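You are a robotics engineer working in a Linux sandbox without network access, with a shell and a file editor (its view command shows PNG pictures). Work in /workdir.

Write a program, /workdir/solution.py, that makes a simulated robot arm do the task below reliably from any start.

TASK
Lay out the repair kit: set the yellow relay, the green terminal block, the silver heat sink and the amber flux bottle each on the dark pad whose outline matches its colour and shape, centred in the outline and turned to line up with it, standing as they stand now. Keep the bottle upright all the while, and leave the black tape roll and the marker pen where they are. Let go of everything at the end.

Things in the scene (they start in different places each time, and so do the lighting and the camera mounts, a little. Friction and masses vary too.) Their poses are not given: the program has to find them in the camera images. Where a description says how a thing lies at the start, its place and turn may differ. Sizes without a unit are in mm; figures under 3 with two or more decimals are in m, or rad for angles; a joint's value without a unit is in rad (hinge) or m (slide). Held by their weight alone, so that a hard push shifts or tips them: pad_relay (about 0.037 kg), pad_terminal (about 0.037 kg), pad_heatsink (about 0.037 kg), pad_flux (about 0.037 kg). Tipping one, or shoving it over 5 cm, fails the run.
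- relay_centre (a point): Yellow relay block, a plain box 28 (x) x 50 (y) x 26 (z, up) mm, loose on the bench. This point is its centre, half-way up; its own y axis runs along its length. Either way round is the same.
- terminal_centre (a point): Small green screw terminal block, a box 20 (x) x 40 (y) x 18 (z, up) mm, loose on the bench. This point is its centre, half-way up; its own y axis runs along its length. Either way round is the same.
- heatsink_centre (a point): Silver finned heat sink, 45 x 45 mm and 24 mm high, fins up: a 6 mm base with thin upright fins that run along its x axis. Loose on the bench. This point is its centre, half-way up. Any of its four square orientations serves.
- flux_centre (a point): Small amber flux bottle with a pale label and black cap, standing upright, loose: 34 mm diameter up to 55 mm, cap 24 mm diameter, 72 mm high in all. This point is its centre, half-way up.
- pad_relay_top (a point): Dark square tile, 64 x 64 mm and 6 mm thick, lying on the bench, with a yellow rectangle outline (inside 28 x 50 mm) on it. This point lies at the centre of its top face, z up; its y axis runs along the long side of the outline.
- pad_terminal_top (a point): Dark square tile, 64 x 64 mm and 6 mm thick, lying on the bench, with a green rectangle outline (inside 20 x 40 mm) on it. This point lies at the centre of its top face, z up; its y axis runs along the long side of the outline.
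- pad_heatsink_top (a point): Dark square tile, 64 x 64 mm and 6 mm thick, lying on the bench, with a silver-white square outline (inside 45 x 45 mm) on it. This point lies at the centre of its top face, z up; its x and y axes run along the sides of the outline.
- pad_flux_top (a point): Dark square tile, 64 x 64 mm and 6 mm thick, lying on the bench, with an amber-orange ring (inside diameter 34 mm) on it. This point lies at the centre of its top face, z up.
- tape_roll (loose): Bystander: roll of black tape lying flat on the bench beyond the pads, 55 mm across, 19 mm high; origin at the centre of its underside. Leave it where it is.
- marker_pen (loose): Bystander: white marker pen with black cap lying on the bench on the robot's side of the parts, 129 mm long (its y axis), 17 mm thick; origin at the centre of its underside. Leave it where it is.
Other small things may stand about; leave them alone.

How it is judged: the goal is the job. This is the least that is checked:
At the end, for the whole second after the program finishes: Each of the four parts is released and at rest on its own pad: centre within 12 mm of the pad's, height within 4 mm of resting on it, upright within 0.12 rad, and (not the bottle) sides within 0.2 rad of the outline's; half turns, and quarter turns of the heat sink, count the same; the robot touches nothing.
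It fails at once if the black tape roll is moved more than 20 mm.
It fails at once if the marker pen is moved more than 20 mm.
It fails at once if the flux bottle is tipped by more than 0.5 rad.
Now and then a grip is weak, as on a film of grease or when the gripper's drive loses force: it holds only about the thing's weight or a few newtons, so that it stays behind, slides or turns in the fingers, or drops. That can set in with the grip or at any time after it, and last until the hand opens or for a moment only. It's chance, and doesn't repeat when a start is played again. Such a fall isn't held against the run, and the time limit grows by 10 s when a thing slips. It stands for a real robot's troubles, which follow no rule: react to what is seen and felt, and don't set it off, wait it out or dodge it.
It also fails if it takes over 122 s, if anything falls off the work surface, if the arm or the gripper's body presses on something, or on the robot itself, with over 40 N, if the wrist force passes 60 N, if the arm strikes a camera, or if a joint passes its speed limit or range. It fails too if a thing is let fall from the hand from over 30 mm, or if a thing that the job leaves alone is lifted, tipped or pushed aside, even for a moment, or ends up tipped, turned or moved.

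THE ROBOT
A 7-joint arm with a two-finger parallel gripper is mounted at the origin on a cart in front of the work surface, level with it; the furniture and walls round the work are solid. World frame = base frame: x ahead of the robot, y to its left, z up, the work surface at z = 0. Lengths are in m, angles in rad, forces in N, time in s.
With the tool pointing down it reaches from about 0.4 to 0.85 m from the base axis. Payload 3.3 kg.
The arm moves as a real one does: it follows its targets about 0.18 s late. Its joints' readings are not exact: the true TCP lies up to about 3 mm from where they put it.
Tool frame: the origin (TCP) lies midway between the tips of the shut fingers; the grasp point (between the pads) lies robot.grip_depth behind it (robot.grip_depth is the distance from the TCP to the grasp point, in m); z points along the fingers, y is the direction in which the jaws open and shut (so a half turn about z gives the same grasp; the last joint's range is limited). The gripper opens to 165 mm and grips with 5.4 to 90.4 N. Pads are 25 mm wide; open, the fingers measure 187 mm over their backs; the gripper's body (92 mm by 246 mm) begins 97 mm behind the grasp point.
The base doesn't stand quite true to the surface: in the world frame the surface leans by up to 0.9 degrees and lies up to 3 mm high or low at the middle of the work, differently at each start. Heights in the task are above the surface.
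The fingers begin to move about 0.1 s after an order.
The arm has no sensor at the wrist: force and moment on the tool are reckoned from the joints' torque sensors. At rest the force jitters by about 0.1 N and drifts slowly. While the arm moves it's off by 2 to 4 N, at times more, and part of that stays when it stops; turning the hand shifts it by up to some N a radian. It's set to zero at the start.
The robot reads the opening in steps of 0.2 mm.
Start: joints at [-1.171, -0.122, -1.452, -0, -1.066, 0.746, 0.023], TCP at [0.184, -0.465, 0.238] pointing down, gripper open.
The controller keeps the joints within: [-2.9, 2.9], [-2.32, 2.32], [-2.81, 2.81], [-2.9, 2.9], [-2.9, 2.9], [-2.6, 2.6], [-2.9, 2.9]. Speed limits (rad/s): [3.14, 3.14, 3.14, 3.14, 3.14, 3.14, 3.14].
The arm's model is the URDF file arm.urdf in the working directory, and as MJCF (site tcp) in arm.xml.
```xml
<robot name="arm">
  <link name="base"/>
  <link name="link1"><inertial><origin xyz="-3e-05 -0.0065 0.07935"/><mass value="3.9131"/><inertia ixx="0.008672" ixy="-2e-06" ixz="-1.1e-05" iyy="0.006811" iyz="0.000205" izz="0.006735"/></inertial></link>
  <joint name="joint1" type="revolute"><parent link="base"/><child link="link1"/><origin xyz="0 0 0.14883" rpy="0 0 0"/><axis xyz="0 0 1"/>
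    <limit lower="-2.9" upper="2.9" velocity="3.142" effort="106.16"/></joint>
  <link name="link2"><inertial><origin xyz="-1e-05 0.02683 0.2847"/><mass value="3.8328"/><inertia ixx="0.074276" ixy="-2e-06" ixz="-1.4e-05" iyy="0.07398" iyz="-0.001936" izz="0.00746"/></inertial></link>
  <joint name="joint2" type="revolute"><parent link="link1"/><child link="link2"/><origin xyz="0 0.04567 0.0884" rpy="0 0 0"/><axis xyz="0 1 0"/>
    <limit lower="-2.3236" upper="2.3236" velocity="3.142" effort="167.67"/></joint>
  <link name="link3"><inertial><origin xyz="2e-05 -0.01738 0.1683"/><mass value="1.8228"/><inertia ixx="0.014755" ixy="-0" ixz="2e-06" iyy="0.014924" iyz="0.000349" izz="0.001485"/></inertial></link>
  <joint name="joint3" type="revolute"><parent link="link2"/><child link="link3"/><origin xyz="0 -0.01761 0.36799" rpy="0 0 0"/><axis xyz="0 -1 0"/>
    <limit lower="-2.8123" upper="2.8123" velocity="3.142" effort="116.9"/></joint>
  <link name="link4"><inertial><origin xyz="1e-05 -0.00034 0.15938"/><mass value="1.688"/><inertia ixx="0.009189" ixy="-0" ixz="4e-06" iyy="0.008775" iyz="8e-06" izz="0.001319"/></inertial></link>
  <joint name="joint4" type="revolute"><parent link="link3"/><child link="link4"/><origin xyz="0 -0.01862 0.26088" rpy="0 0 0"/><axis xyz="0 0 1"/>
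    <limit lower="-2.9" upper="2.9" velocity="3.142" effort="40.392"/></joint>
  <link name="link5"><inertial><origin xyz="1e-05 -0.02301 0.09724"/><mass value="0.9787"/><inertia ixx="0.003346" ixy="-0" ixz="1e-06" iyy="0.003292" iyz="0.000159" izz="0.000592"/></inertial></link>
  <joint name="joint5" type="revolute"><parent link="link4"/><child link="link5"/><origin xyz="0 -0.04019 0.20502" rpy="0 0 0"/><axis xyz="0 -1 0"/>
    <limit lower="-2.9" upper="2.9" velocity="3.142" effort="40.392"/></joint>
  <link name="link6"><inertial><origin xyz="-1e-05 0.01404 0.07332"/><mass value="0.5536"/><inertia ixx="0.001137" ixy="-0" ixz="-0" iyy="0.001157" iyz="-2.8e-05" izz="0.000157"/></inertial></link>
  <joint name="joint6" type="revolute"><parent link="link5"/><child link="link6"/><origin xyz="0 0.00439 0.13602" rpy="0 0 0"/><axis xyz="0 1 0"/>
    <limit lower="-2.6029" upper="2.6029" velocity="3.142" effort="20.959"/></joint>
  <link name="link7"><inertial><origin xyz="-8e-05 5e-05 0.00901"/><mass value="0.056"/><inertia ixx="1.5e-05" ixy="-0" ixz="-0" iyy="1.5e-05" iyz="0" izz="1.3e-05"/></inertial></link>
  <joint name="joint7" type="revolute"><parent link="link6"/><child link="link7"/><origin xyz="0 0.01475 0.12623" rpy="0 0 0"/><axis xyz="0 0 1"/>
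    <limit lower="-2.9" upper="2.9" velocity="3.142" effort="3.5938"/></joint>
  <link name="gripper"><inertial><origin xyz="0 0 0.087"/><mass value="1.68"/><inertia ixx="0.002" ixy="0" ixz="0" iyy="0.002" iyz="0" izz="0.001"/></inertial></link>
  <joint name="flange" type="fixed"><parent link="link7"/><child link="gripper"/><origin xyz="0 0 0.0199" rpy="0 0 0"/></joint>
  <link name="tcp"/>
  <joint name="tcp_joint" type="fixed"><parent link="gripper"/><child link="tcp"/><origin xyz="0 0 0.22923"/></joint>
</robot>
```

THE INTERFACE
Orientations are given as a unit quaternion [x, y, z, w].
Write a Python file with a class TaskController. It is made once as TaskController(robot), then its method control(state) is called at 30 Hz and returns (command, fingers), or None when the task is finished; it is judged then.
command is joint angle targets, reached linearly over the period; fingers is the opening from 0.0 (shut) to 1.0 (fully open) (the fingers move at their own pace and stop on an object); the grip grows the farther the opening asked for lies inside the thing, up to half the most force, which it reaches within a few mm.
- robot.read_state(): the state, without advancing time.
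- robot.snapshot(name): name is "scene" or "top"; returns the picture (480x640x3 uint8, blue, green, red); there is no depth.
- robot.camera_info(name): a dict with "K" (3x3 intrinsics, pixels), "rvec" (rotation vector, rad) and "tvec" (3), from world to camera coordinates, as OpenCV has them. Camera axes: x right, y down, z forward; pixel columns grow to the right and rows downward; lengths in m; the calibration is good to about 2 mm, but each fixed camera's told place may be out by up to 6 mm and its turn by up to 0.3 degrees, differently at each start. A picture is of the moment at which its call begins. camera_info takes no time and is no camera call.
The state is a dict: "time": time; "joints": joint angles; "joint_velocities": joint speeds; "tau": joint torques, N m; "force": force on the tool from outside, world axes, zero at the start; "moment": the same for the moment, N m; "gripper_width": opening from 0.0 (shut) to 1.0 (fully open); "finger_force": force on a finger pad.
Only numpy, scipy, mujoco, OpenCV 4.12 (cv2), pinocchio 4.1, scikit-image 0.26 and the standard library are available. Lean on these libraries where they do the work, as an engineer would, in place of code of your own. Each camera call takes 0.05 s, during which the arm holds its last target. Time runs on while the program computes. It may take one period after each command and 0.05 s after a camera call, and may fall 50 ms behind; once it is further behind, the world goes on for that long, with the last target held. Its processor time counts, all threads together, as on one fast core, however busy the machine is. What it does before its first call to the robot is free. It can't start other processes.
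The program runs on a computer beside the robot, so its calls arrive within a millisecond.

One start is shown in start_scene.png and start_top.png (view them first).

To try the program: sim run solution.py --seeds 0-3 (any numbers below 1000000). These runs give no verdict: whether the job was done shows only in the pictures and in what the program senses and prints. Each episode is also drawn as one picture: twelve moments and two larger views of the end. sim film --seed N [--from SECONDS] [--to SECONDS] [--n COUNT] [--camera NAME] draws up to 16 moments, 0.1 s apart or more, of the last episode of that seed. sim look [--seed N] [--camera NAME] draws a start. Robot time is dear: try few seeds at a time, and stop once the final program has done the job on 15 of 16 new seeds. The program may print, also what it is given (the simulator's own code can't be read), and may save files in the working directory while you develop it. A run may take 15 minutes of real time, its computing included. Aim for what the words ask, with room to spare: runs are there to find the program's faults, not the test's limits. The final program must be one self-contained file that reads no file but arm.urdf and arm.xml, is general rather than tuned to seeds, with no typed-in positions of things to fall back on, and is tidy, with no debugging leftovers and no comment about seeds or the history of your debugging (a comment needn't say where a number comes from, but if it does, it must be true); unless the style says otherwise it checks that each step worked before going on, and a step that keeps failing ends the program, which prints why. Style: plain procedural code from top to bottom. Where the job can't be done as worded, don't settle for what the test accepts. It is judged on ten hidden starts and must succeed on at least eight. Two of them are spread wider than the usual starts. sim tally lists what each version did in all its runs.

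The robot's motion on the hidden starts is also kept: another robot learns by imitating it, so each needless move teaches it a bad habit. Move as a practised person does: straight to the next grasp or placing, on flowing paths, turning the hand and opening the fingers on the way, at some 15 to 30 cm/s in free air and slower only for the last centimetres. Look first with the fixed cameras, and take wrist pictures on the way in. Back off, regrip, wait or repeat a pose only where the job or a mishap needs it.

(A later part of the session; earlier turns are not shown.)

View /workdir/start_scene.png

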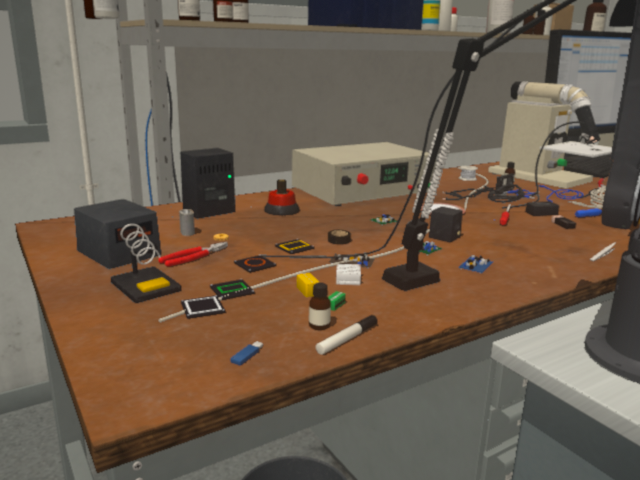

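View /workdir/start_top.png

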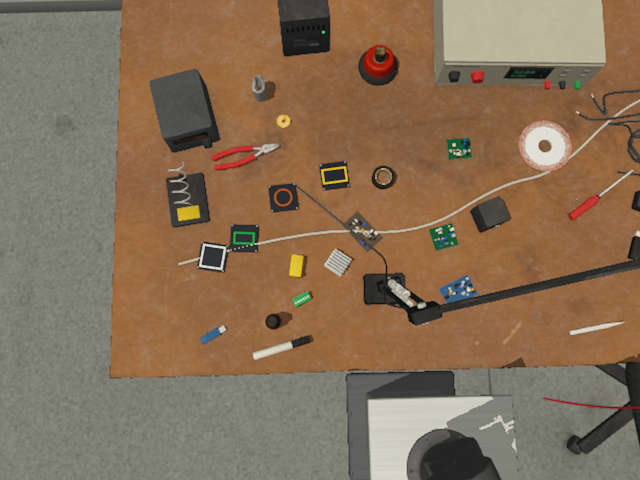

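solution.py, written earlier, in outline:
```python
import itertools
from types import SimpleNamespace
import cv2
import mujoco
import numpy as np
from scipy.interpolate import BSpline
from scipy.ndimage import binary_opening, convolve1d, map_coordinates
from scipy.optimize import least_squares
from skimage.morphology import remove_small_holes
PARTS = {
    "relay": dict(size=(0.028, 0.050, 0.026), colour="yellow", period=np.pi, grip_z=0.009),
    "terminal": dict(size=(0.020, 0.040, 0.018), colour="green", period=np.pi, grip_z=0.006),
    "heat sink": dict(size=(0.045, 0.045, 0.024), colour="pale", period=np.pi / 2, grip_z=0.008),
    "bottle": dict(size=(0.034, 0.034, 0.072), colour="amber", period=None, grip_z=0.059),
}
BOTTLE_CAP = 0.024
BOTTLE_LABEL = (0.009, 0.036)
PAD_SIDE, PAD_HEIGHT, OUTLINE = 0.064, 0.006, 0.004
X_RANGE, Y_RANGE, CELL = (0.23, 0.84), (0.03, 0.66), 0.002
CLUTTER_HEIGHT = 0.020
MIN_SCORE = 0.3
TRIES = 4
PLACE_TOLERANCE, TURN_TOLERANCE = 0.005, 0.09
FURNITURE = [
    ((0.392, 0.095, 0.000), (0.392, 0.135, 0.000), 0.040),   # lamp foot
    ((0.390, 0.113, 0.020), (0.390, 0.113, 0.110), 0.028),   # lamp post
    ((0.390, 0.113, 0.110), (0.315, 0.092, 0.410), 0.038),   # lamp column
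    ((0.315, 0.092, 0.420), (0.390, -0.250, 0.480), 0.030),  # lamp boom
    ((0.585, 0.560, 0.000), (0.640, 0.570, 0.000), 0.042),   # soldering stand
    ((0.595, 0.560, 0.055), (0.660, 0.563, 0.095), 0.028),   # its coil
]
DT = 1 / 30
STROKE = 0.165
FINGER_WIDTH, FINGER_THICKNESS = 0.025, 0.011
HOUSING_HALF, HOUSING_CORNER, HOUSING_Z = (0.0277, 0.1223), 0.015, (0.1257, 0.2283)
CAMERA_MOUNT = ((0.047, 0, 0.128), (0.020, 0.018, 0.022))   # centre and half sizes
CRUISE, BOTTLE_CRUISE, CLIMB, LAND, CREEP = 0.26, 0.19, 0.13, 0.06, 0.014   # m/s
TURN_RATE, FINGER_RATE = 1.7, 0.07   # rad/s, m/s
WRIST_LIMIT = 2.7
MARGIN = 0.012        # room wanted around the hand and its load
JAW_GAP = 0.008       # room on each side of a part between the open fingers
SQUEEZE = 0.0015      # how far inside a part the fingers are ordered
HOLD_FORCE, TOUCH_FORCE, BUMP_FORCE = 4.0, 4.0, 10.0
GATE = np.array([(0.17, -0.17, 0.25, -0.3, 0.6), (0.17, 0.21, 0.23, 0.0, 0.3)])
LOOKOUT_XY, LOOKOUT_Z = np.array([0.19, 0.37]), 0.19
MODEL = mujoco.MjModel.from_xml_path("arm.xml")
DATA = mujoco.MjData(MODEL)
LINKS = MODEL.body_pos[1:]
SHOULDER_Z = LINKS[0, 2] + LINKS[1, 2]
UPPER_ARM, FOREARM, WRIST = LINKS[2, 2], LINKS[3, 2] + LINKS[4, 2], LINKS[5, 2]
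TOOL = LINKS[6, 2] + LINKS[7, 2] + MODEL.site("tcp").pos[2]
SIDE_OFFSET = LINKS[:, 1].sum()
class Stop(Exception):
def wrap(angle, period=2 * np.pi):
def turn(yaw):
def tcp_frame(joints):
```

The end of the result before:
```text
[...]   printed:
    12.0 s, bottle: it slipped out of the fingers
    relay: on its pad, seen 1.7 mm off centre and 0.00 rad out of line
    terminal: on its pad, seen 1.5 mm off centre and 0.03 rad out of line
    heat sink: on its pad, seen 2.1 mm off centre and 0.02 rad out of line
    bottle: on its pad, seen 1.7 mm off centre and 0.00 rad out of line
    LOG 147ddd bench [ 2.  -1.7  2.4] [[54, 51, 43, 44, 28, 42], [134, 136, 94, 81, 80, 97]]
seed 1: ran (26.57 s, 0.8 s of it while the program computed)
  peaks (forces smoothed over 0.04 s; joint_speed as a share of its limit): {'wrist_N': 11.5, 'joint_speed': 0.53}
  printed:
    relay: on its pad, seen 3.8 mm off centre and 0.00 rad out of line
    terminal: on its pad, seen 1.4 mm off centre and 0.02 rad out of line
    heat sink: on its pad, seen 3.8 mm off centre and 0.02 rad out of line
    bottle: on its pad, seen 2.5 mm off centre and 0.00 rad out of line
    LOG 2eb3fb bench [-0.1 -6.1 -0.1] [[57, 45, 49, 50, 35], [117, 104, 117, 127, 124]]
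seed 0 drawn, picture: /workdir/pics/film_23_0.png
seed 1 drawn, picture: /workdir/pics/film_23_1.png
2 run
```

```bash
cd /workdir; cat > lg.py <<'E'
import pickle,sys,numpy as np
from solution import *
log,pics,w=pickle.load(open(f'data/run{sys.argv[1]}.pk','rb'))
a,b=float(sys.argv[2]),float(sys.argv[3])
for st,c,n,h in log:
    if c and a<st['time']<b:
        p=tcp_frame(st['joints'])[0]
        print('%.2f %-9s cmd %6.1f %6.1f %5.1f  err %5.1f %5.1f %5.1f  F %5.1f %5.1f %5.1f  w %.1f/%.1f ff %.1f'%(st['time'],n[:9],*h[:3]*1e3,*(p-h[:3])*1e3,*st['force'],st['gripper_width']*165,c[1]*165,st['finger_force']))
E
python3 lg.py 0 4.8 12.4
```

View /workdir/pics/film_23_0.png

```text
4.81 reach_for cmd  341.9  406.3  33.5  err  -6.9 -10.7  25.2  F  -2.9   1.5  -0.2  w 61.0/61.0 ff 0.0
4.84 reach_for cmd  341.9  406.3  29.7  err  -5.0  -8.3  24.9  F  -2.9   0.8   0.2  w 61.0/61.0 ff 0.0
4.88 reach_for cmd  341.9  406.3  26.1  err  -3.6  -6.4  24.3  F  -3.4   1.2  -1.4  w 61.0/61.0 ff 0.0
4.91 reach_for cmd  341.9  406.3  22.9  err  -2.8  -5.2  23.7  F  -2.9   1.0  -2.1  w 61.0/61.0 ff 0.0
4.94 reach_for cmd  341.9  406.3  20.1  err  -2.4  -4.4  23.2  F  -4.6   1.2  -1.2  w 61.0/61.0 ff 0.0
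4.97 reach_for cmd  341.9  406.3  17.7  err  -1.8  -3.4  22.1  F  -4.7  -0.3  -1.5  w 61.0/61.0 ff 0.0
5.01 reach_for cmd  341.9  406.3  15.8  err  -1.0  -2.2  20.4  F  -4.0   0.1  -1.2  w 61.0/61.0 ff 0.0
5.04 reach_for cmd  341.9  406.3  14.3  err  -0.2  -0.8  18.4  F  -1.5   0.6   0.1  w 61.0/61.0 ff 0.0
5.08 reach_for cmd  341.9  406.3  13.2  err   0.2   0.0  16.2  F  -2.7  -0.5  -0.1  w 61.0/61.0 ff 0.0
5.11 reach_for cmd  341.9  406.3  12.4  err   0.1   0.2  13.8  F  -4.8   0.4  -1.0  w 61.0/61.0 ff 0.0
5.14 reach_for cmd  341.9  406.3  11.8  err   0.1   0.1  11.5  F  -3.7  -0.9  -2.2  w 61.0/61.0 ff 0.0
5.17 reach_for cmd  341.9  406.3  11.5  err  -0.0  -0.0   9.2  F  -5.2  -0.8   0.3  w 61.0/61.0 ff 0.0
5.21 reach_for cmd  341.9  406.3  11.4  err  -0.1  -0.0   7.3  F  -4.9  -0.6  -0.0  w 61.0/61.0 ff 0.0
5.24 reach_for cmd  341.9  406.3  11.3  err  -0.1  -0.1   5.6  F  -3.3   0.3  -0.9  w 61.0/61.0 ff 0.0
5.28 reach_for cmd  341.9  406.3  11.3  err  -0.1  -0.0   4.2  F  -3.7  -0.3  -0.6  w 61.0/61.0 ff 0.0
5.31 settle    cmd  341.9  406.3  11.3  err  -0.1  -0.0   3.1  F  -2.3   0.3  -1.8  w 61.0/61.0 ff 0.0
5.34 close_on  cmd  341.9  406.3  11.3  err  -0.1   0.0   2.3  F  -3.6   1.0  -1.6  w 61.0/58.7 ff 0.0
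5.38 close_on  cmd  341.9  406.3  11.3  err  -0.1   0.1   1.7  F  -3.5   1.2  -0.7  w 61.0/56.3 ff 0.0
5.41 close_on  cmd  341.9  406.3  11.3  err  -0.1   0.2   1.3  F  -3.2   0.8  -0.6  w 61.0/54.0 ff 0.0
5.44 close_on  cmd  341.9  406.3  11.3  err  -0.1   0.2   1.0  F  -3.5  -0.2  -0.3  w 61.0/51.7 ff 0.0
5.47 close_on  cmd  341.9  406.3  11.3  err  -0.1   0.3   0.8  F  -3.4   0.2  -0.4  w 59.8/49.3 ff 0.0
5.51 close_on  cmd  341.9  406.3  11.3  err  -0.1   0.3   0.6  F  -3.2  -0.0  -0.8  w 58.1/47.0 ff 0.0
5.54 close_on  cmd  341.9  406.3  11.3  err  -0.1   0.3   0.5  F  -3.1  -0.3  -1.0  w 56.0/44.7 ff 0.0
5.58 close_on  cmd  341.9  406.3  11.3  err  -0.1   0.3   0.4  F  -3.1   0.0  -1.0  w 53.8/43.5 ff 0.0
5.61 close_on  cmd  341.9  406.3  11.3  err  -0.1   0.3   0.4  F  -3.4   0.2  -0.5  w 51.5/43.5 ff 0.0
5.69 close_on  cmd  341.9  406.3  11.3  err  -0.1   0.3   0.2  F  -3.5  -0.3  -0.8  w 46.0/43.5 ff 0.0
5.78 close_on  cmd  341.9  406.3  11.3  err  -0.2   0.3   0.2  F  -3.2  -0.1  -0.5  w 44.0/42.5 ff 0.0
5.81 close_on  cmd  341.9  406.3  11.3  err  -0.2   0.3   0.1  F  -3.2   0.4  -1.0  w 43.7/42.2 ff 0.0
5.84 close_on  cmd  341.9  406.3  11.3  err  -0.2   0.3   0.1  F  -3.0   0.0  -0.8  w 43.7/42.2 ff 0.0
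5.88 close_on  cmd  341.9  406.3  11.3  err  -0.2   0.3   0.1  F  -3.1   0.0  -0.8  w 43.5/42.0 ff 0.0
5.91 close_on  cmd  341.9  406.3  11.3  err  -0.2   0.3   0.1  F  -3.2   0.1  -0.8  w 43.1/41.6 ff 0.0
5.94 carry     cmd  341.9  406.3  11.4  err  -0.2   0.3   0.0  F  -3.0  -0.1  -1.1  w 42.7/41.6 ff 12.5
5.97 carry     cmd  341.9  406.3  11.5  err  -0.2   0.3  -0.1  F  -3.1   0.0  -0.5  w 42.6/41.6 ff 19.5
6.01 carry     cmd  341.9  406.3  11.9  err  -0.2   0.3  -0.5  F  -3.2   0.2  -0.7  w 42.6/41.6 ff 25.1
6.04 carry     cmd  341.9  406.3  12.7  err  -0.2   0.2  -1.3  F  -3.2   0.1  -0.6  w 42.6/41.6 ff 40.5
6.08 carry     cmd  341.9  406.3  13.9  err  -0.2   0.2  -2.5  F  -3.2   0.3  -0.7  w 42.6/41.6 ff 41.9
6.11 carry     cmd  341.9  406.3  15.8  err  -0.1   0.2  -4.4  F  -3.3   0.4  -0.9  w 42.6/41.6 ff 42.0
6.14 carry     cmd  341.9  406.3  18.2  err  -0.1   0.2  -6.9  F  -3.1   0.4  -0.9  w 42.6/41.6 ff 42.0
6.17 carry     cmd  342.1  406.2  21.2  err  -0.3   0.2  -9.8  F  -2.5   0.9  -0.8  w 42.6/41.6 ff 42.0
6.21 carry     cmd  342.6  406.0  24.5  err  -1.1   0.0 -13.1  F  -2.0  -0.1  -2.1  w 42.6/41.6 ff 42.0
6.24 carry     cmd  343.6  405.4  27.9  err  -2.7  -0.1 -16.0  F  -3.4  -0.3  -3.6  w 42.6/41.6 ff 42.0
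6.28 carry     cmd  345.4  404.4  31.0  err  -5.0   0.2 -18.2  F  -2.9   0.8  -3.0  w 42.6/41.6 ff 42.0
6.31 carry     cmd  348.2  402.8  33.7  err  -8.2   1.1 -19.4  F  -3.8   1.3  -2.6  w 42.6/41.6 ff 42.0
6.34 carry     cmd  352.0  400.6  35.8  err -12.1   2.6 -19.4  F  -3.5   0.9  -2.5  w 42.6/41.6 ff 42.0
6.38 carry     cmd  356.8  397.9  37.3  err -16.3   5.4 -18.3  F  -2.7   0.8  -2.1  w 42.6/41.6 ff 42.0
6.41 carry     cmd  362.6  394.6  38.3  err -20.6   8.7 -16.3  F  -4.3   0.1  -1.4  w 42.6/41.6 ff 42.0
6.44 carry     cmd  369.2  390.9  38.8  err -25.2  12.2 -13.8  F  -4.5   1.5  -1.6  w 42.6/41.6 ff 42.0
6.47 carry     cmd  376.3  386.8  39.1  err -29.6  15.5 -11.1  F  -4.9   2.1  -0.3  w 42.6/41.6 ff 42.0
6.51 carry     cmd  383.7  382.6  39.1  err -33.6  18.4  -8.6  F  -5.8   1.2  -0.6  w 42.6/41.6 ff 42.0
6.54 carry     cmd  391.2  378.4  39.1  err -37.0  20.7  -6.4  F  -5.1   1.5  -0.6  w 42.6/41.6 ff 42.0
6.58 carry     cmd  398.7  374.1  39.1  err -39.8  22.5  -4.6  F  -4.2   2.6  -0.5  w 42.6/41.6 ff 42.0
6.61 carry     cmd  406.3  369.8  39.0  err -42.0  23.7  -3.1  F  -4.7   1.2  -1.9  w 42.6/41.6 ff 42.0
6.64 carry     cmd  413.8  365.5  39.0  err -43.6  24.6  -1.7  F  -4.3   1.8  -0.6  w 42.6/41.6 ff 42.0
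6.67 carry     cmd  421.3  361.3  39.0  err -44.9  25.2  -0.5  F  -5.1   1.9  -0.7  w 42.6/41.6 ff 42.0
6.71 carry     cmd  428.9  357.0  38.9  err -45.6  25.7   0.3  F  -2.6   1.6  -0.8  w 42.6/41.6 ff 42.0
6.74 carry     cmd  436.4  352.7  38.9  err -46.1  26.1   0.8  F  -5.5   1.2  -0.2  w 42.6/41.6 ff 42.0
6.78 carry     cmd  443.9  348.4  38.9  err -46.4  26.4   1.1  F  -4.0   1.3  -0.9  w 42.6/41.6 ff 42.0
6.81 carry     cmd  451.5  344.1  38.8  err -46.6  26.6   1.3  F  -3.5   0.9  -1.6  w 42.6/41.6 ff 42.0
6.84 carry     cmd  459.0  339.9  38.8  err -46.8  26.7   1.5  F  -3.3   1.0  -2.6  w 42.6/41.6 ff 42.0
6.88 carry     cmd  466.6  335.6  38.8  err -46.8  26.8   1.6  F  -3.0   1.9  -0.6  w 42.6/41.6 ff 42.0
6.91 carry     cmd  474.1  331.3  38.7  err -46.9  26.9   1.6  F  -3.4   1.2  -0.1  w 42.6/41.6 ff 42.0
6.94 carry     cmd  481.6  327.0  38.7  err -47.0  26.9   1.7  F  -3.3  -0.0  -0.8  w 42.6/41.6 ff 42.0
6.97 carry     cmd  489.2  322.7  38.7  err -47.0  26.9   1.7  F  -3.1   2.2  -0.5  w 42.6/41.6 ff 42.0
7.01 carry     cmd  496.7  318.5  38.6  err -47.0  27.0   1.7  F  -2.2  -0.3  -2.2  w 42.6/41.6 ff 42.0
7.04 carry     cmd  504.2  314.2  38.6  err -47.0  27.0   1.8  F  -2.8   0.5   0.2  w 42.6/41.6 ff 42.0
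7.08 carry     cmd  511.8  309.9  38.5  err -47.0  27.0   1.8  F  -1.7   1.5  -0.0  w 42.6/41.6 ff 42.0
7.11 carry     cmd  519.3  305.6  38.5  err -47.0  27.0   1.8  F  -2.7   1.3  -0.9  w 42.6/41.6 ff 42.0
7.14 carry     cmd  526.9  301.4  38.5  err -47.0  27.0   1.8  F  -2.4   1.6  -1.0  w 42.6/41.6 ff 42.0
7.17 carry     cmd  534.4  297.1  38.4  err -47.0  27.0   1.8  F  -1.7   1.6  -1.5  w 42.6/41.6 ff 42.0
7.21 carry     cmd  541.9  292.8  38.4  err -47.0  27.0   1.8  F  -1.9   1.1  -2.3  w 42.6/41.6 ff 42.0
7.24 carry     cmd  549.5  288.5  38.4  err -47.0  27.0   1.8  F   0.1   0.9  -3.3  w 42.6/41.6 ff 42.0
7.28 carry     cmd  557.0  284.2  38.3  err -47.0  27.0   1.9  F  -0.5   0.0  -1.5  w 42.6/41.6 ff 42.0
7.31 carry     cmd  564.5  280.0  38.3  err -47.0  27.0   1.9  F  -1.2  -0.0  -1.8  w 42.6/41.6 ff 42.0
7.34 carry     cmd  572.1  275.7  38.3  err -47.0  27.0   1.9  F  -1.4   0.1  -1.2  w 42.6/41.6 ff 42.0
7.38 carry     cmd  579.6  271.4  38.2  err -47.0  26.9   1.9  F  -0.9   0.7  -0.6  w 42.6/41.6 ff 42.0
7.41 carry     cmd  587.1  267.1  38.2  err -47.1  26.9   1.9  F  -1.1   0.6  -1.7  w 42.6/41.6 ff 42.0
7.44 carry     cmd  594.7  262.8  38.2  err -47.1  26.9   1.9  F  -0.7   0.1  -2.3  w 42.6/41.6 ff 42.0
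7.47 carry     cmd  602.2  258.6  38.1  err -47.1  26.9   1.9  F   0.1   0.9  -1.0  w 42.6/41.6 ff 42.0
7.51 carry     cmd  609.8  254.3  38.1  err -47.1  26.9   1.9  F  -0.6   2.4  -1.3  w 42.6/41.6 ff 42.0
7.54 carry     cmd  617.3  250.0  38.1  err -47.1  26.9   2.0  F  -1.2   1.6  -2.3  w 42.6/41.6 ff 42.0
7.58 carry     cmd  624.8  245.7  38.0  err -47.2  26.8   2.0  F  -0.3   0.9  -2.5  w 42.6/41.6 ff 42.0
7.61 carry     cmd  632.3  241.5  37.9  err -47.1  26.8   2.0  F  -1.3   1.0  -1.2  w 42.6/41.6 ff 42.0
7.64 carry     cmd  639.5  237.4  37.7  err -46.8  26.6   2.2  F   0.3   0.8  -1.5  w 42.6/41.6 ff 42.0
7.67 carry     cmd  646.3  233.6  37.3  err -46.1  26.1   2.7  F  -1.7   1.2  -1.5  w 42.6/41.6 ff 42.0
7.71 carry     cmd  652.3  230.1  36.5  err -44.6  25.3   3.4  F  -0.4   1.1  -2.4  w 42.6/41.6 ff 42.0
7.74 carry     cmd  657.5  227.2  35.3  err -42.3  24.0   4.5  F   0.1   1.3  -0.7  w 42.6/41.6 ff 42.0
7.78 carry     cmd  661.6  224.8  33.8  err -38.9  22.2   5.9  F   0.0   2.1  -1.2  w 42.6/41.6 ff 42.0
7.81 carry     cmd  664.7  223.1  31.9  err -34.5  19.9   7.6  F   0.8  -0.6  -1.0  w 42.6/41.6 ff 42.0
7.84 carry     cmd  666.8  221.9  29.8  err -29.0  17.2   9.3  F   0.6   0.5   0.0  w 42.6/41.6 ff 42.0
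7.88 carry     cmd  668.0  221.2  27.6  err -23.3  13.9  10.9  F   1.5   0.9  -0.1  w 42.6/41.6 ff 42.0
7.91 carry     cmd  668.6  220.9  25.5  err -17.9  10.0  12.1  F   2.7   1.2  -0.8  w 42.6/41.6 ff 42.0
7.94 carry     cmd  668.9  220.7  23.6  err -13.0   5.9  12.7  F   1.0  -3.0  -0.9  w 42.6/41.6 ff 42.0
7.97 carry     cmd  668.9  220.7  22.0  err  -9.2   3.2  12.7  F   1.8  -3.0  -0.1  w 42.6/41.6 ff 42.0
8.01 carry     cmd  668.9  220.7  20.8  err  -6.6   2.2  12.0  F   0.5   2.3  -0.1  w 42.6/41.6 ff 42.0
8.04 carry     cmd  668.9  220.7  20.0  err  -4.6   1.1  10.7  F   2.6   1.8  -0.7  w 42.6/41.6 ff 42.0
8.07 carry     cmd  668.9  220.7  19.4  err  -3.3   0.2   9.2  F   2.4   0.8  -1.4  w 42.6/41.6 ff 42.0
8.11 carry     cmd  668.9  220.7  18.6  err  -2.4  -0.3   8.0  F   1.7   0.4  -1.5  w 42.6/41.6 ff 42.0
8.14 carry     cmd  668.9  220.7  18.0  err  -1.7  -0.5   7.2  F   0.5   0.4  -1.2  w 42.6/41.6 ff 42.0
8.18 carry     cmd  668.9  220.7  17.4  err  -1.0  -0.4   6.7  F   0.5  -0.1  -1.4  w 42.6/41.6 ff 42.0
8.21 carry     cmd  668.9  220.7  17.0  err  -0.1  -0.1   6.4  F  -0.0  -0.6   0.1  w 42.6/41.6 ff 42.0
8.24 carry     cmd  668.9  220.7  16.5  err   0.7   0.3   6.3  F  -0.4  -1.1   0.2  w 42.6/41.6 ff 42.0
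8.28 carry     cmd  668.9  220.7  16.0  err   1.3   0.7   6.0  F   0.3  -0.4   0.3  w 42.6/41.6 ff 42.0
8.31 carry     cmd  668.9  220.7  15.6  err   1.3   1.0   5.7  F  -0.6  -0.5   0.8  w 42.6/41.6 ff 42.0
8.34 carry     cmd  668.9  220.7  15.1  err   1.1   1.3   5.4  F  -0.2  -1.3   1.3  w 42.6/41.6 ff 42.0
8.38 carry     cmd  668.9  220.7  14.6  err   0.8   1.6   5.0  F  -0.2  -1.4  -0.4  w 42.6/41.6 ff 42.0
8.41 carry     cmd  668.9  220.7  14.2  err   0.4   2.1   4.6  F  -0.5  -0.4  -0.2  w 42.6/41.6 ff 42.0
8.44 carry     cmd  668.9  220.7  13.7  err   0.0   2.6   4.3  F  -0.2  -0.6  -0.2  w 42.6/41.6 ff 42.0
8.47 carry     cmd  668.9  220.7  13.2  err  -0.3   3.0   4.1  F   0.5   1.4  -0.5  w 42.6/41.6 ff 42.0
8.51 carry     cmd  668.9  220.7  12.8  err  -0.3   2.7   3.9  F   1.7   0.3  -0.7  w 42.6/41.6 ff 42.0
8.54 carry     cmd  668.9  220.7  12.3  err  -0.3   2.4   3.7  F   1.3   0.5  -0.7  w 42.6/41.6 ff 42.0
8.57 carry     cmd  668.6  223.0  15.5  err   0.0   0.0   0.0  F   1.6   0.6   8.7  w 42.6/41.6 ff 42.0
8.61 let_go    cmd  668.6  223.0  15.5  err   0.0  -0.1  -0.0  F   1.3  -0.1   7.2  w 42.6/61.0 ff 42.1
8.64 let_go    cmd  668.6  223.0  15.5  err   0.0  -0.2  -0.0  F   0.7   0.2   5.9  w 42.6/61.0 ff 42.0
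8.68 let_go    cmd  668.6  223.0  15.5  err   0.0  -0.2   0.0  F   0.8  -0.0   4.9  w 42.6/61.0 ff 42.0
8.71 let_go    cmd  668.6  223.0  15.5  err   0.0  -0.2   0.0  F   0.9   0.1   5.1  w 42.6/61.0 ff 42.0
8.74 let_go    cmd  668.6  223.0  15.5  err  -0.1  -0.2  -0.3  F   0.7   0.6  -0.3  w 45.5/61.0 ff 0.0
8.78 let_go    cmd  668.6  223.0  15.5  err  -0.2  -0.2  -0.6  F   1.5   0.3  -1.0  w 51.5/61.0 ff 0.0
8.81 reach_for cmd  668.6  223.0  15.5  err  -0.4  -0.3  -0.8  F   1.1   0.2  -0.5  w 56.3/61.0 ff 0.0
8.84 reach_for cmd  668.6  223.0  15.6  err  -0.6  -0.4  -1.1  F   1.0   0.6  -0.4  w 58.6/61.0 ff 0.0
8.88 reach_for cmd  668.6  223.0  16.0  err  -0.8  -0.5  -1.6  F   0.9   0.6  -0.8  w 59.8/61.0 ff 0.0
8.91 reach_for cmd  668.6  223.0  16.8  err  -1.0  -0.5  -2.5  F   1.0   0.2  -0.4  w 60.4/61.0 ff 0.0
8.94 reach_for cmd  668.6  223.0  18.1  err  -1.2  -0.6  -3.8  F   0.6   0.2  -0.4  w 60.7/61.0 ff 0.0
8.97 reach_for cmd  668.6  223.0  19.9  err  -1.3  -0.6  -5.7  F   0.8  -0.6  -0.2  w 60.9/61.0 ff 0.0
9.01 reach_for cmd  668.6  223.0  22.4  err  -1.4  -0.7  -8.2  F   0.2  -0.4  -0.5  w 60.9/61.0 ff 0.0
9.04 reach_for cmd  668.6  223.0  25.5  err  -1.6  -0.7 -11.0  F   0.0  -0.6  -1.2  w 60.9/61.0 ff 0.0
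9.07 reach_for cmd  668.5  223.0  29.0  err  -1.6  -0.8 -13.9  F  -0.2  -1.3  -1.1  w 61.0/61.0 ff 0.0
9.11 reach_for cmd  668.1  223.0  32.8  err  -1.3  -0.8 -16.9  F  -0.1  -1.0  -2.0  w 61.0/61.0 ff 0.0
9.14 reach_for cmd  667.3  223.1  36.8  err  -0.4  -0.9 -19.5  F   0.7  -0.1  -1.6  w 61.0/61.0 ff 0.0
9.18 reach_for cmd  665.6  223.2  40.5  err   1.3  -1.0 -21.7  F   0.8   0.5  -0.6  w 61.0/40.0 ff 0.0
9.21 reach_for cmd  663.0  223.4  44.1  err   4.1  -1.2 -23.2  F   0.4  -0.8  -1.3  w 61.0/40.0 ff 0.0
9.24 reach_for cmd  659.1  223.7  47.2  err   8.1  -1.4 -23.8  F   1.1   0.2  -1.2  w 61.0/40.0 ff 0.0
9.28 reach_for cmd  654.1  224.1  50.0  err  12.9  -1.7 -23.4  F   1.1   0.5   0.2  w 61.0/40.0 ff 0.0
9.31 reach_for cmd  648.0  224.6  52.5  err  18.4  -2.2 -22.3  F   1.6  -0.7  -1.6  w 58.0/40.0 ff 0.0
9.34 reach_for cmd  640.9  225.2  54.6  err  24.3  -2.8 -20.7  F   4.1   0.9  -1.4  w 52.0/40.0 ff 0.0
9.38 reach_for cmd  633.1  225.8  56.6  err  30.4  -3.5 -19.0  F   2.6   0.4  -1.4  w 46.1/40.0 ff 0.0
9.41 reach_for cmd  624.9  226.5  58.4  err  36.1  -4.4 -17.1  F  -0.4  -0.6  -2.0  w 43.1/40.0 ff 0.0
9.44 reach_for cmd  616.5  227.2  60.1  err  41.8  -5.3 -15.0  F   1.0   0.9  -0.5  w 41.5/40.0 ff 0.0
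9.47 reach_for cmd  608.0  227.9  61.8  err  46.5  -6.0 -13.1  F   5.0  -2.9  -0.8  w 40.8/40.0 ff 0.0
9.51 reach_for cmd  599.6  228.5  63.6  err  49.7  -5.9 -11.7  F   3.4  -0.6  -1.4  w 40.4/40.0 ff 0.0
9.54 reach_for cmd  591.1  229.2  65.3  err  51.9  -5.8 -10.8  F   1.6  -0.9  -0.8  w 40.1/40.0 ff 0.0
9.57 reach_for cmd  582.6  229.9  67.0  err  53.4  -5.8 -10.3  F   0.5   0.4   0.3  w 40.1/40.0 ff 0.0
9.61 reach_for cmd  574.2  230.6  68.7  err  54.3  -5.8  -9.9  F   1.7  -1.4  -0.6  w 40.0/40.0 ff 0.0
9.64 reach_for cmd  565.7  231.3  70.5  err  55.0  -5.7  -9.6  F   2.0  -2.3  -0.1  w 40.0/40.0 ff 0.0
9.68 reach_for cmd  557.3  232.0  72.2  err  55.4  -5.7  -9.4  F   1.4  -2.0   0.0  w 40.0/40.0 ff 0.0
9.71 reach_for cmd  548.8  232.6  73.9  err  55.7  -5.6  -9.3  F   0.6  -0.6  -1.5  w 40.0/40.0 ff 0.0
9.74 reach_for cmd  540.3  233.3  75.7  err  55.9  -5.4  -9.2  F   1.2   0.5  -0.9  w 40.0/40.0 ff 0.0
9.78 reach_for cmd  531.9  234.0  77.4  err  56.0  -5.2  -9.1  F   1.2  -1.4  -0.9  w 40.0/40.0 ff 0.0
9.81 reach_for cmd  523.4  234.7  79.1  err  56.0  -4.9  -9.0  F   2.5  -1.0   0.6  w 40.0/40.0 ff 0.0
9.84 reach_for cmd  514.9  235.4  80.8  err  56.0  -4.6  -9.0  F   1.6   0.1   0.3  w 40.0/40.0 ff 0.0
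9.88 reach_for cmd  506.5  236.1  82.6  err  55.8  -4.2  -8.9  F   1.0  -1.3  -0.3  w 40.0/40.0 ff 0.0
9.91 reach_for cmd  498.0  236.8  84.3  err  55.6  -3.8  -8.9  F   1.5  -0.1   0.9  w 40.0/40.0 ff 0.0
9.94 reach_for cmd  489.7  237.4  85.9  err  55.2  -3.3  -8.8  F   1.5  -0.4  -1.4  w 40.0/40.0 ff 0.0
9.97 reach_for cmd  481.6  238.1  87.3  err  54.6  -3.0  -8.4  F  -0.2  -0.4  -0.6  w 40.0/40.0 ff 0.0
10.01 reach_for cmd  474.2  238.7  88.4  err  53.5  -3.1  -7.7  F  -0.5   0.2  -2.3  w 40.0/40.0 ff 0.0
10.04 reach_for cmd  467.5  239.2  88.8  err  51.6  -3.0  -6.4  F   1.1   1.1  -0.5  w 40.0/40.0 ff 0.0
10.07 reach_for cmd  461.9  239.7  88.5  err  48.6  -2.8  -4.4  F   1.3   1.5  -1.4  w 40.0/40.0 ff 0.0
10.11 reach_for cmd  457.4  240.0  87.4  err  44.4  -2.7  -1.7  F   0.2   0.9   1.2  w 40.0/40.0 ff 0.0
10.14 reach_for cmd  454.1  240.3  85.4  err  39.4  -2.5   1.6  F   0.5  -0.0  -0.7  w 40.0/40.0 ff 0.0
10.18 reach_for cmd  452.0  240.5  82.8  err  34.1  -2.1   5.3  F   0.5  -1.5  -1.4  w 40.0/40.0 ff 0.0
10.21 reach_for cmd  450.7  240.6  79.8  err  28.6  -1.6   9.0  F  -1.1  -0.5  -0.8  w 40.0/40.0 ff 0.0
10.24 reach_for cmd  450.1  240.6  76.5  err  23.2  -1.2  12.4  F  -0.0   1.2   1.0  w 40.0/40.0 ff 0.0
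10.28 reach_for cmd  449.9  240.6  73.3  err  18.2  -0.8  15.2  F   0.2  -2.1  -0.0  w 40.0/40.0 ff 0.0
10.31 reach_for cmd  449.8  240.7  70.3  err  13.9  -0.5  17.1  F  -0.2  -0.5   1.4  w 40.0/40.0 ff 0.0
10.34 reach_for cmd  449.8  240.7  67.7  err  10.6  -0.2  17.9  F  -1.0  -0.1   0.6  w 40.0/40.0 ff 0.0
10.38 reach_for cmd  449.8  240.7  65.5  err   8.0  -0.0  17.8  F  -0.2   1.0   0.4  w 40.0/40.0 ff 0.0
10.41 reach_for cmd  449.8  240.7  63.8  err   6.0   0.0  16.8  F   0.8   1.2  -0.2  w 40.0/40.0 ff 0.0
10.44 reach_for cmd  449.8  240.7  62.5  err   4.0  -0.3  15.2  F  -0.1   1.1  -0.9  w 40.0/40.0 ff 0.0
10.47 reach_for cmd  449.8  240.7  61.5  err   2.5  -0.5  13.2  F   1.0   1.5  -1.1  w 40.0/40.0 ff 0.0
10.51 reach_for cmd  449.8  240.7  60.9  err   1.6  -0.6  11.1  F  -0.3   0.9  -0.5  w 40.0/40.0 ff 0.0
10.54 reach_for cmd  449.8  240.7  60.5  err   1.1  -0.6   9.0  F  -0.1  -0.2  -0.7  w 40.0/40.0 ff 0.0
10.57 reach_for cmd  449.8  240.7  60.3  err   0.7  -0.7   7.0  F   0.5  -0.2  -0.4  w 40.0/40.0 ff 0.0
10.61 reach_for cmd  449.8  240.7  60.2  err   0.5  -0.7   5.3  F   1.5  -0.3  -0.2  w 40.0/40.0 ff 0.0
10.64 reach_for cmd  449.8  240.7  60.1  err   0.4  -0.7   3.9  F   1.6  -1.4  -0.4  w 40.0/40.0 ff 0.0
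10.68 reach_for cmd  449.8  240.7  60.1  err   0.2  -0.6   2.8  F   1.3  -0.7  -0.4  w 40.0/40.0 ff 0.0
10.71 close_on  cmd  449.8  240.7  60.1  err   0.2  -0.6   1.9  F   1.1  -0.4   0.3  w 40.0/37.7 ff 0.0
10.74 close_on  cmd  449.8  240.7  60.1  err   0.1  -0.5   1.3  F   1.0   0.1   0.4  w 40.0/35.3 ff 0.0
10.78 close_on  cmd  449.8  240.7  60.1  err   0.1  -0.4   0.9  F   0.3   0.1   0.7  w 40.0/33.0 ff 0.0
10.81 close_on  cmd  449.8  240.7  60.1  err   0.2  -0.4   0.7  F   0.5  -0.0   0.9  w 40.0/30.7 ff 0.0
10.84 close_on  cmd  449.8  240.7  60.1  err   0.2  -0.3   0.5  F   0.6   0.2   1.2  w 38.9/28.3 ff 0.0
10.88 close_on  cmd  449.8  240.7  60.1  err   0.2  -0.3   0.4  F   0.3   0.3   1.1  w 37.1/26.0 ff 0.0
10.91 close_on  cmd  449.8  240.7  60.1  err   0.2  -0.2   0.3  F   0.7   0.4   1.0  w 35.1/23.7 ff 0.0
10.94 close_on  cmd  449.8  240.7  60.1  err   0.2  -0.2   0.3  F   0.4   0.3   0.6  w 32.9/22.5 ff 0.0
10.97 close_on  cmd  449.8  240.7  60.1  err   0.2  -0.1   0.2  F   0.6   0.2   0.6  w 30.6/22.5 ff 0.0
11.06 close_on  cmd  449.8  240.7  60.1  err   0.3  -0.0   0.2  F   0.7  -0.1   0.6  w 24.9/22.5 ff 0.1
11.14 close_on  cmd  449.8  240.7  60.1  err   0.6   0.2   0.2  F  -0.3  -0.6   0.1  w 23.2/21.7 ff 26.1
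11.18 carry     cmd  449.8  240.7  60.2  err   0.6   0.2   0.1  F  -0.2  -0.5  -0.2  w 23.2/21.7 ff 28.5
11.21 carry     cmd  449.8  240.7  60.3  err   0.6   0.2  -0.0  F  -0.1  -0.4  -0.1  w 23.2/21.7 ff 29.3
11.24 carry     cmd  449.8  240.7  60.7  err   0.6   0.2  -0.4  F  -0.1  -0.5  -0.2  w 23.2/21.7 ff 29.5
11.28 carry     cmd  449.8  240.7  61.5  err   0.6   0.2  -1.2  F  -0.4  -0.5  -0.1  w 22.9/21.7 ff 45.2
11.31 carry     cmd  449.8  240.7  62.7  err   0.6   0.2  -2.4  F  -0.3  -0.4   0.0  w 23.2/21.7 ff 19.0
11.34 carry     cmd  449.8  240.7  64.6  err   0.7   0.3  -4.3  F  -0.3  -0.2  -0.3  w 23.7/21.7 ff 6.5
11.38 carry     cmd  449.9  240.7  67.0  err   0.6   0.3  -6.7  F  -0.4  -0.6  -0.4  w 23.7/21.7 ff 4.6
11.41 carry     cmd  450.0  240.6  70.0  err   0.5   0.3  -9.7  F  -0.1  -0.4  -0.6  w 23.7/21.7 ff 4.2
11.44 carry     cmd  450.4  240.6  73.3  err   0.0   0.4 -12.9  F  -0.3  -0.4  -1.9  w 23.8/21.7 ff 4.1
11.47 carry     cmd  451.3  240.6  76.7  err  -1.2   0.3 -15.6  F   0.2   0.2  -3.3  w 23.7/21.7 ff 4.1
11.51 carry     cmd  452.8  240.5  79.8  err  -3.3   0.1 -17.5  F   0.1   0.3  -2.8  w 23.7/21.7 ff 4.1
11.54 carry     cmd  455.1  240.4  82.5  err  -6.1  -0.1 -18.3  F   1.3   0.6  -1.9  w 23.7/21.7 ff 4.1
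11.57 carry     cmd  458.3  240.2  84.7  err  -9.7  -0.2 -18.0  F   1.5   0.3  -2.4  w 23.7/21.7 ff 4.1
11.61 carry     cmd  462.4  240.0  86.2  err -14.0  -0.1 -16.6  F  -1.7  -0.0  -1.4  w 23.5/21.7 ff 4.1
11.64 carry     cmd  467.2  239.7  87.2  err -17.9   0.5 -14.3  F  -1.7   0.0  -0.7  w 23.2/15.2 ff 4.0
11.68 carry     cmd  472.7  239.5  87.7  err -21.5   1.2 -11.4  F  -0.5  -1.3  -1.2  w 22.5/15.2 ff 0.0
11.71 carry     cmd  478.7  239.1  88.0  err -24.9   1.9  -8.5  F   1.5  -0.0  -0.6  w 22.1/15.2 ff 0.0
11.74 carry     cmd  484.9  238.8  88.0  err -28.3   2.3  -6.0  F   0.4  -1.1  -0.3  w 21.8/15.2 ff 0.0
11.78 carry     cmd  491.2  238.5  88.0  err -31.5   2.4  -3.9  F  -0.4   0.3  -0.5  w 19.2/15.2 ff 0.0
11.81 let_go    cmd  491.2  238.5  88.0  err -27.6   2.1  -2.4  F  -0.4   0.0  -1.1  w 17.2/40.0 ff 0.0
11.84 let_go    cmd  491.2  238.5  88.0  err -22.9   2.0  -1.3  F  -0.4  -1.4  -1.0  w 16.1/40.0 ff 0.0
11.88 let_go    cmd  491.2  238.5  88.0  err -17.7   1.8  -0.6  F   1.7  -0.5  -0.3  w 15.7/40.0 ff 0.0
11.91 let_go    cmd  491.2  238.5  88.0  err -12.3   1.8  -0.2  F   2.0   0.4  -0.4  w 15.5/40.0 ff 0.0
11.94 let_go    cmd  491.2  238.5  88.0  err  -7.0   1.8   0.1  F   2.3   0.6  -0.7  w 18.5/40.0 ff 0.0
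11.97 let_go    cmd  491.2  238.5  88.0  err  -3.0   1.3   0.2  F   2.7   0.3  -1.3  w 24.5/40.0 ff 0.0
12.01 let_go    cmd  491.2  238.5  88.0  err  -0.8   0.0   0.3  F   2.6  -2.9  -1.8  w 31.5/40.0 ff 0.0
12.04 go_to_loo cmd  491.2  238.5  88.1  err  -0.7  -0.5   0.2  F   0.6   0.9  -1.5  w 35.8/40.0 ff 0.0
12.07 go_to_loo cmd  491.2  238.5  88.2  err  -1.6  -1.3  -0.1  F   0.6   0.1  -1.1  w 38.0/40.0 ff 0.0
12.11 go_to_loo cmd  491.2  238.5  88.6  err  -2.5  -2.0  -0.6  F  -0.1  -0.2   0.5  w 38.9/40.0 ff 0.0
12.14 go_to_loo cmd  491.2  238.5  89.4  err  -2.6  -2.1  -1.5  F   0.7  -0.5  -0.9  w 39.5/40.0 ff 0.0
12.18 go_to_loo cmd  491.2  238.5  90.6  err  -2.0  -1.8  -2.8  F   0.6  -0.2  -1.9  w 39.7/40.0 ff 0.0
12.21 go_to_loo cmd  491.2  238.5  92.5  err  -1.3  -1.4  -4.6  F   0.7   0.1  -1.2  w 39.8/40.0 ff 0.0
12.24 go_to_loo cmd  491.2  238.5  95.0  err  -0.6  -0.9  -6.8  F   0.3   0.5  -0.6  w 40.0/40.0 ff 0.0
12.28 go_to_loo cmd  491.2  238.5  98.0  err  -0.0  -0.4  -9.4  F  -1.3   1.3  -1.2  w 40.0/40.0 ff 0.0
12.31 go_to_loo cmd  491.2  238.5 101.6  err   0.5   0.2 -12.2  F  -0.2   1.2  -1.3  w 40.0/40.0 ff 0.0
12.34 go_to_loo cmd  491.2  238.5 105.5  err   0.9   0.7 -15.1  F   0.2   1.4  -0.4  w 40.0/40.0 ff 0.0
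12.38 go_to_loo cmd  490.9  238.6 109.7  err   0.9   1.0 -17.6  F  -0.2   0.4   0.0  w 40.0/40.0 ff 0.0
```

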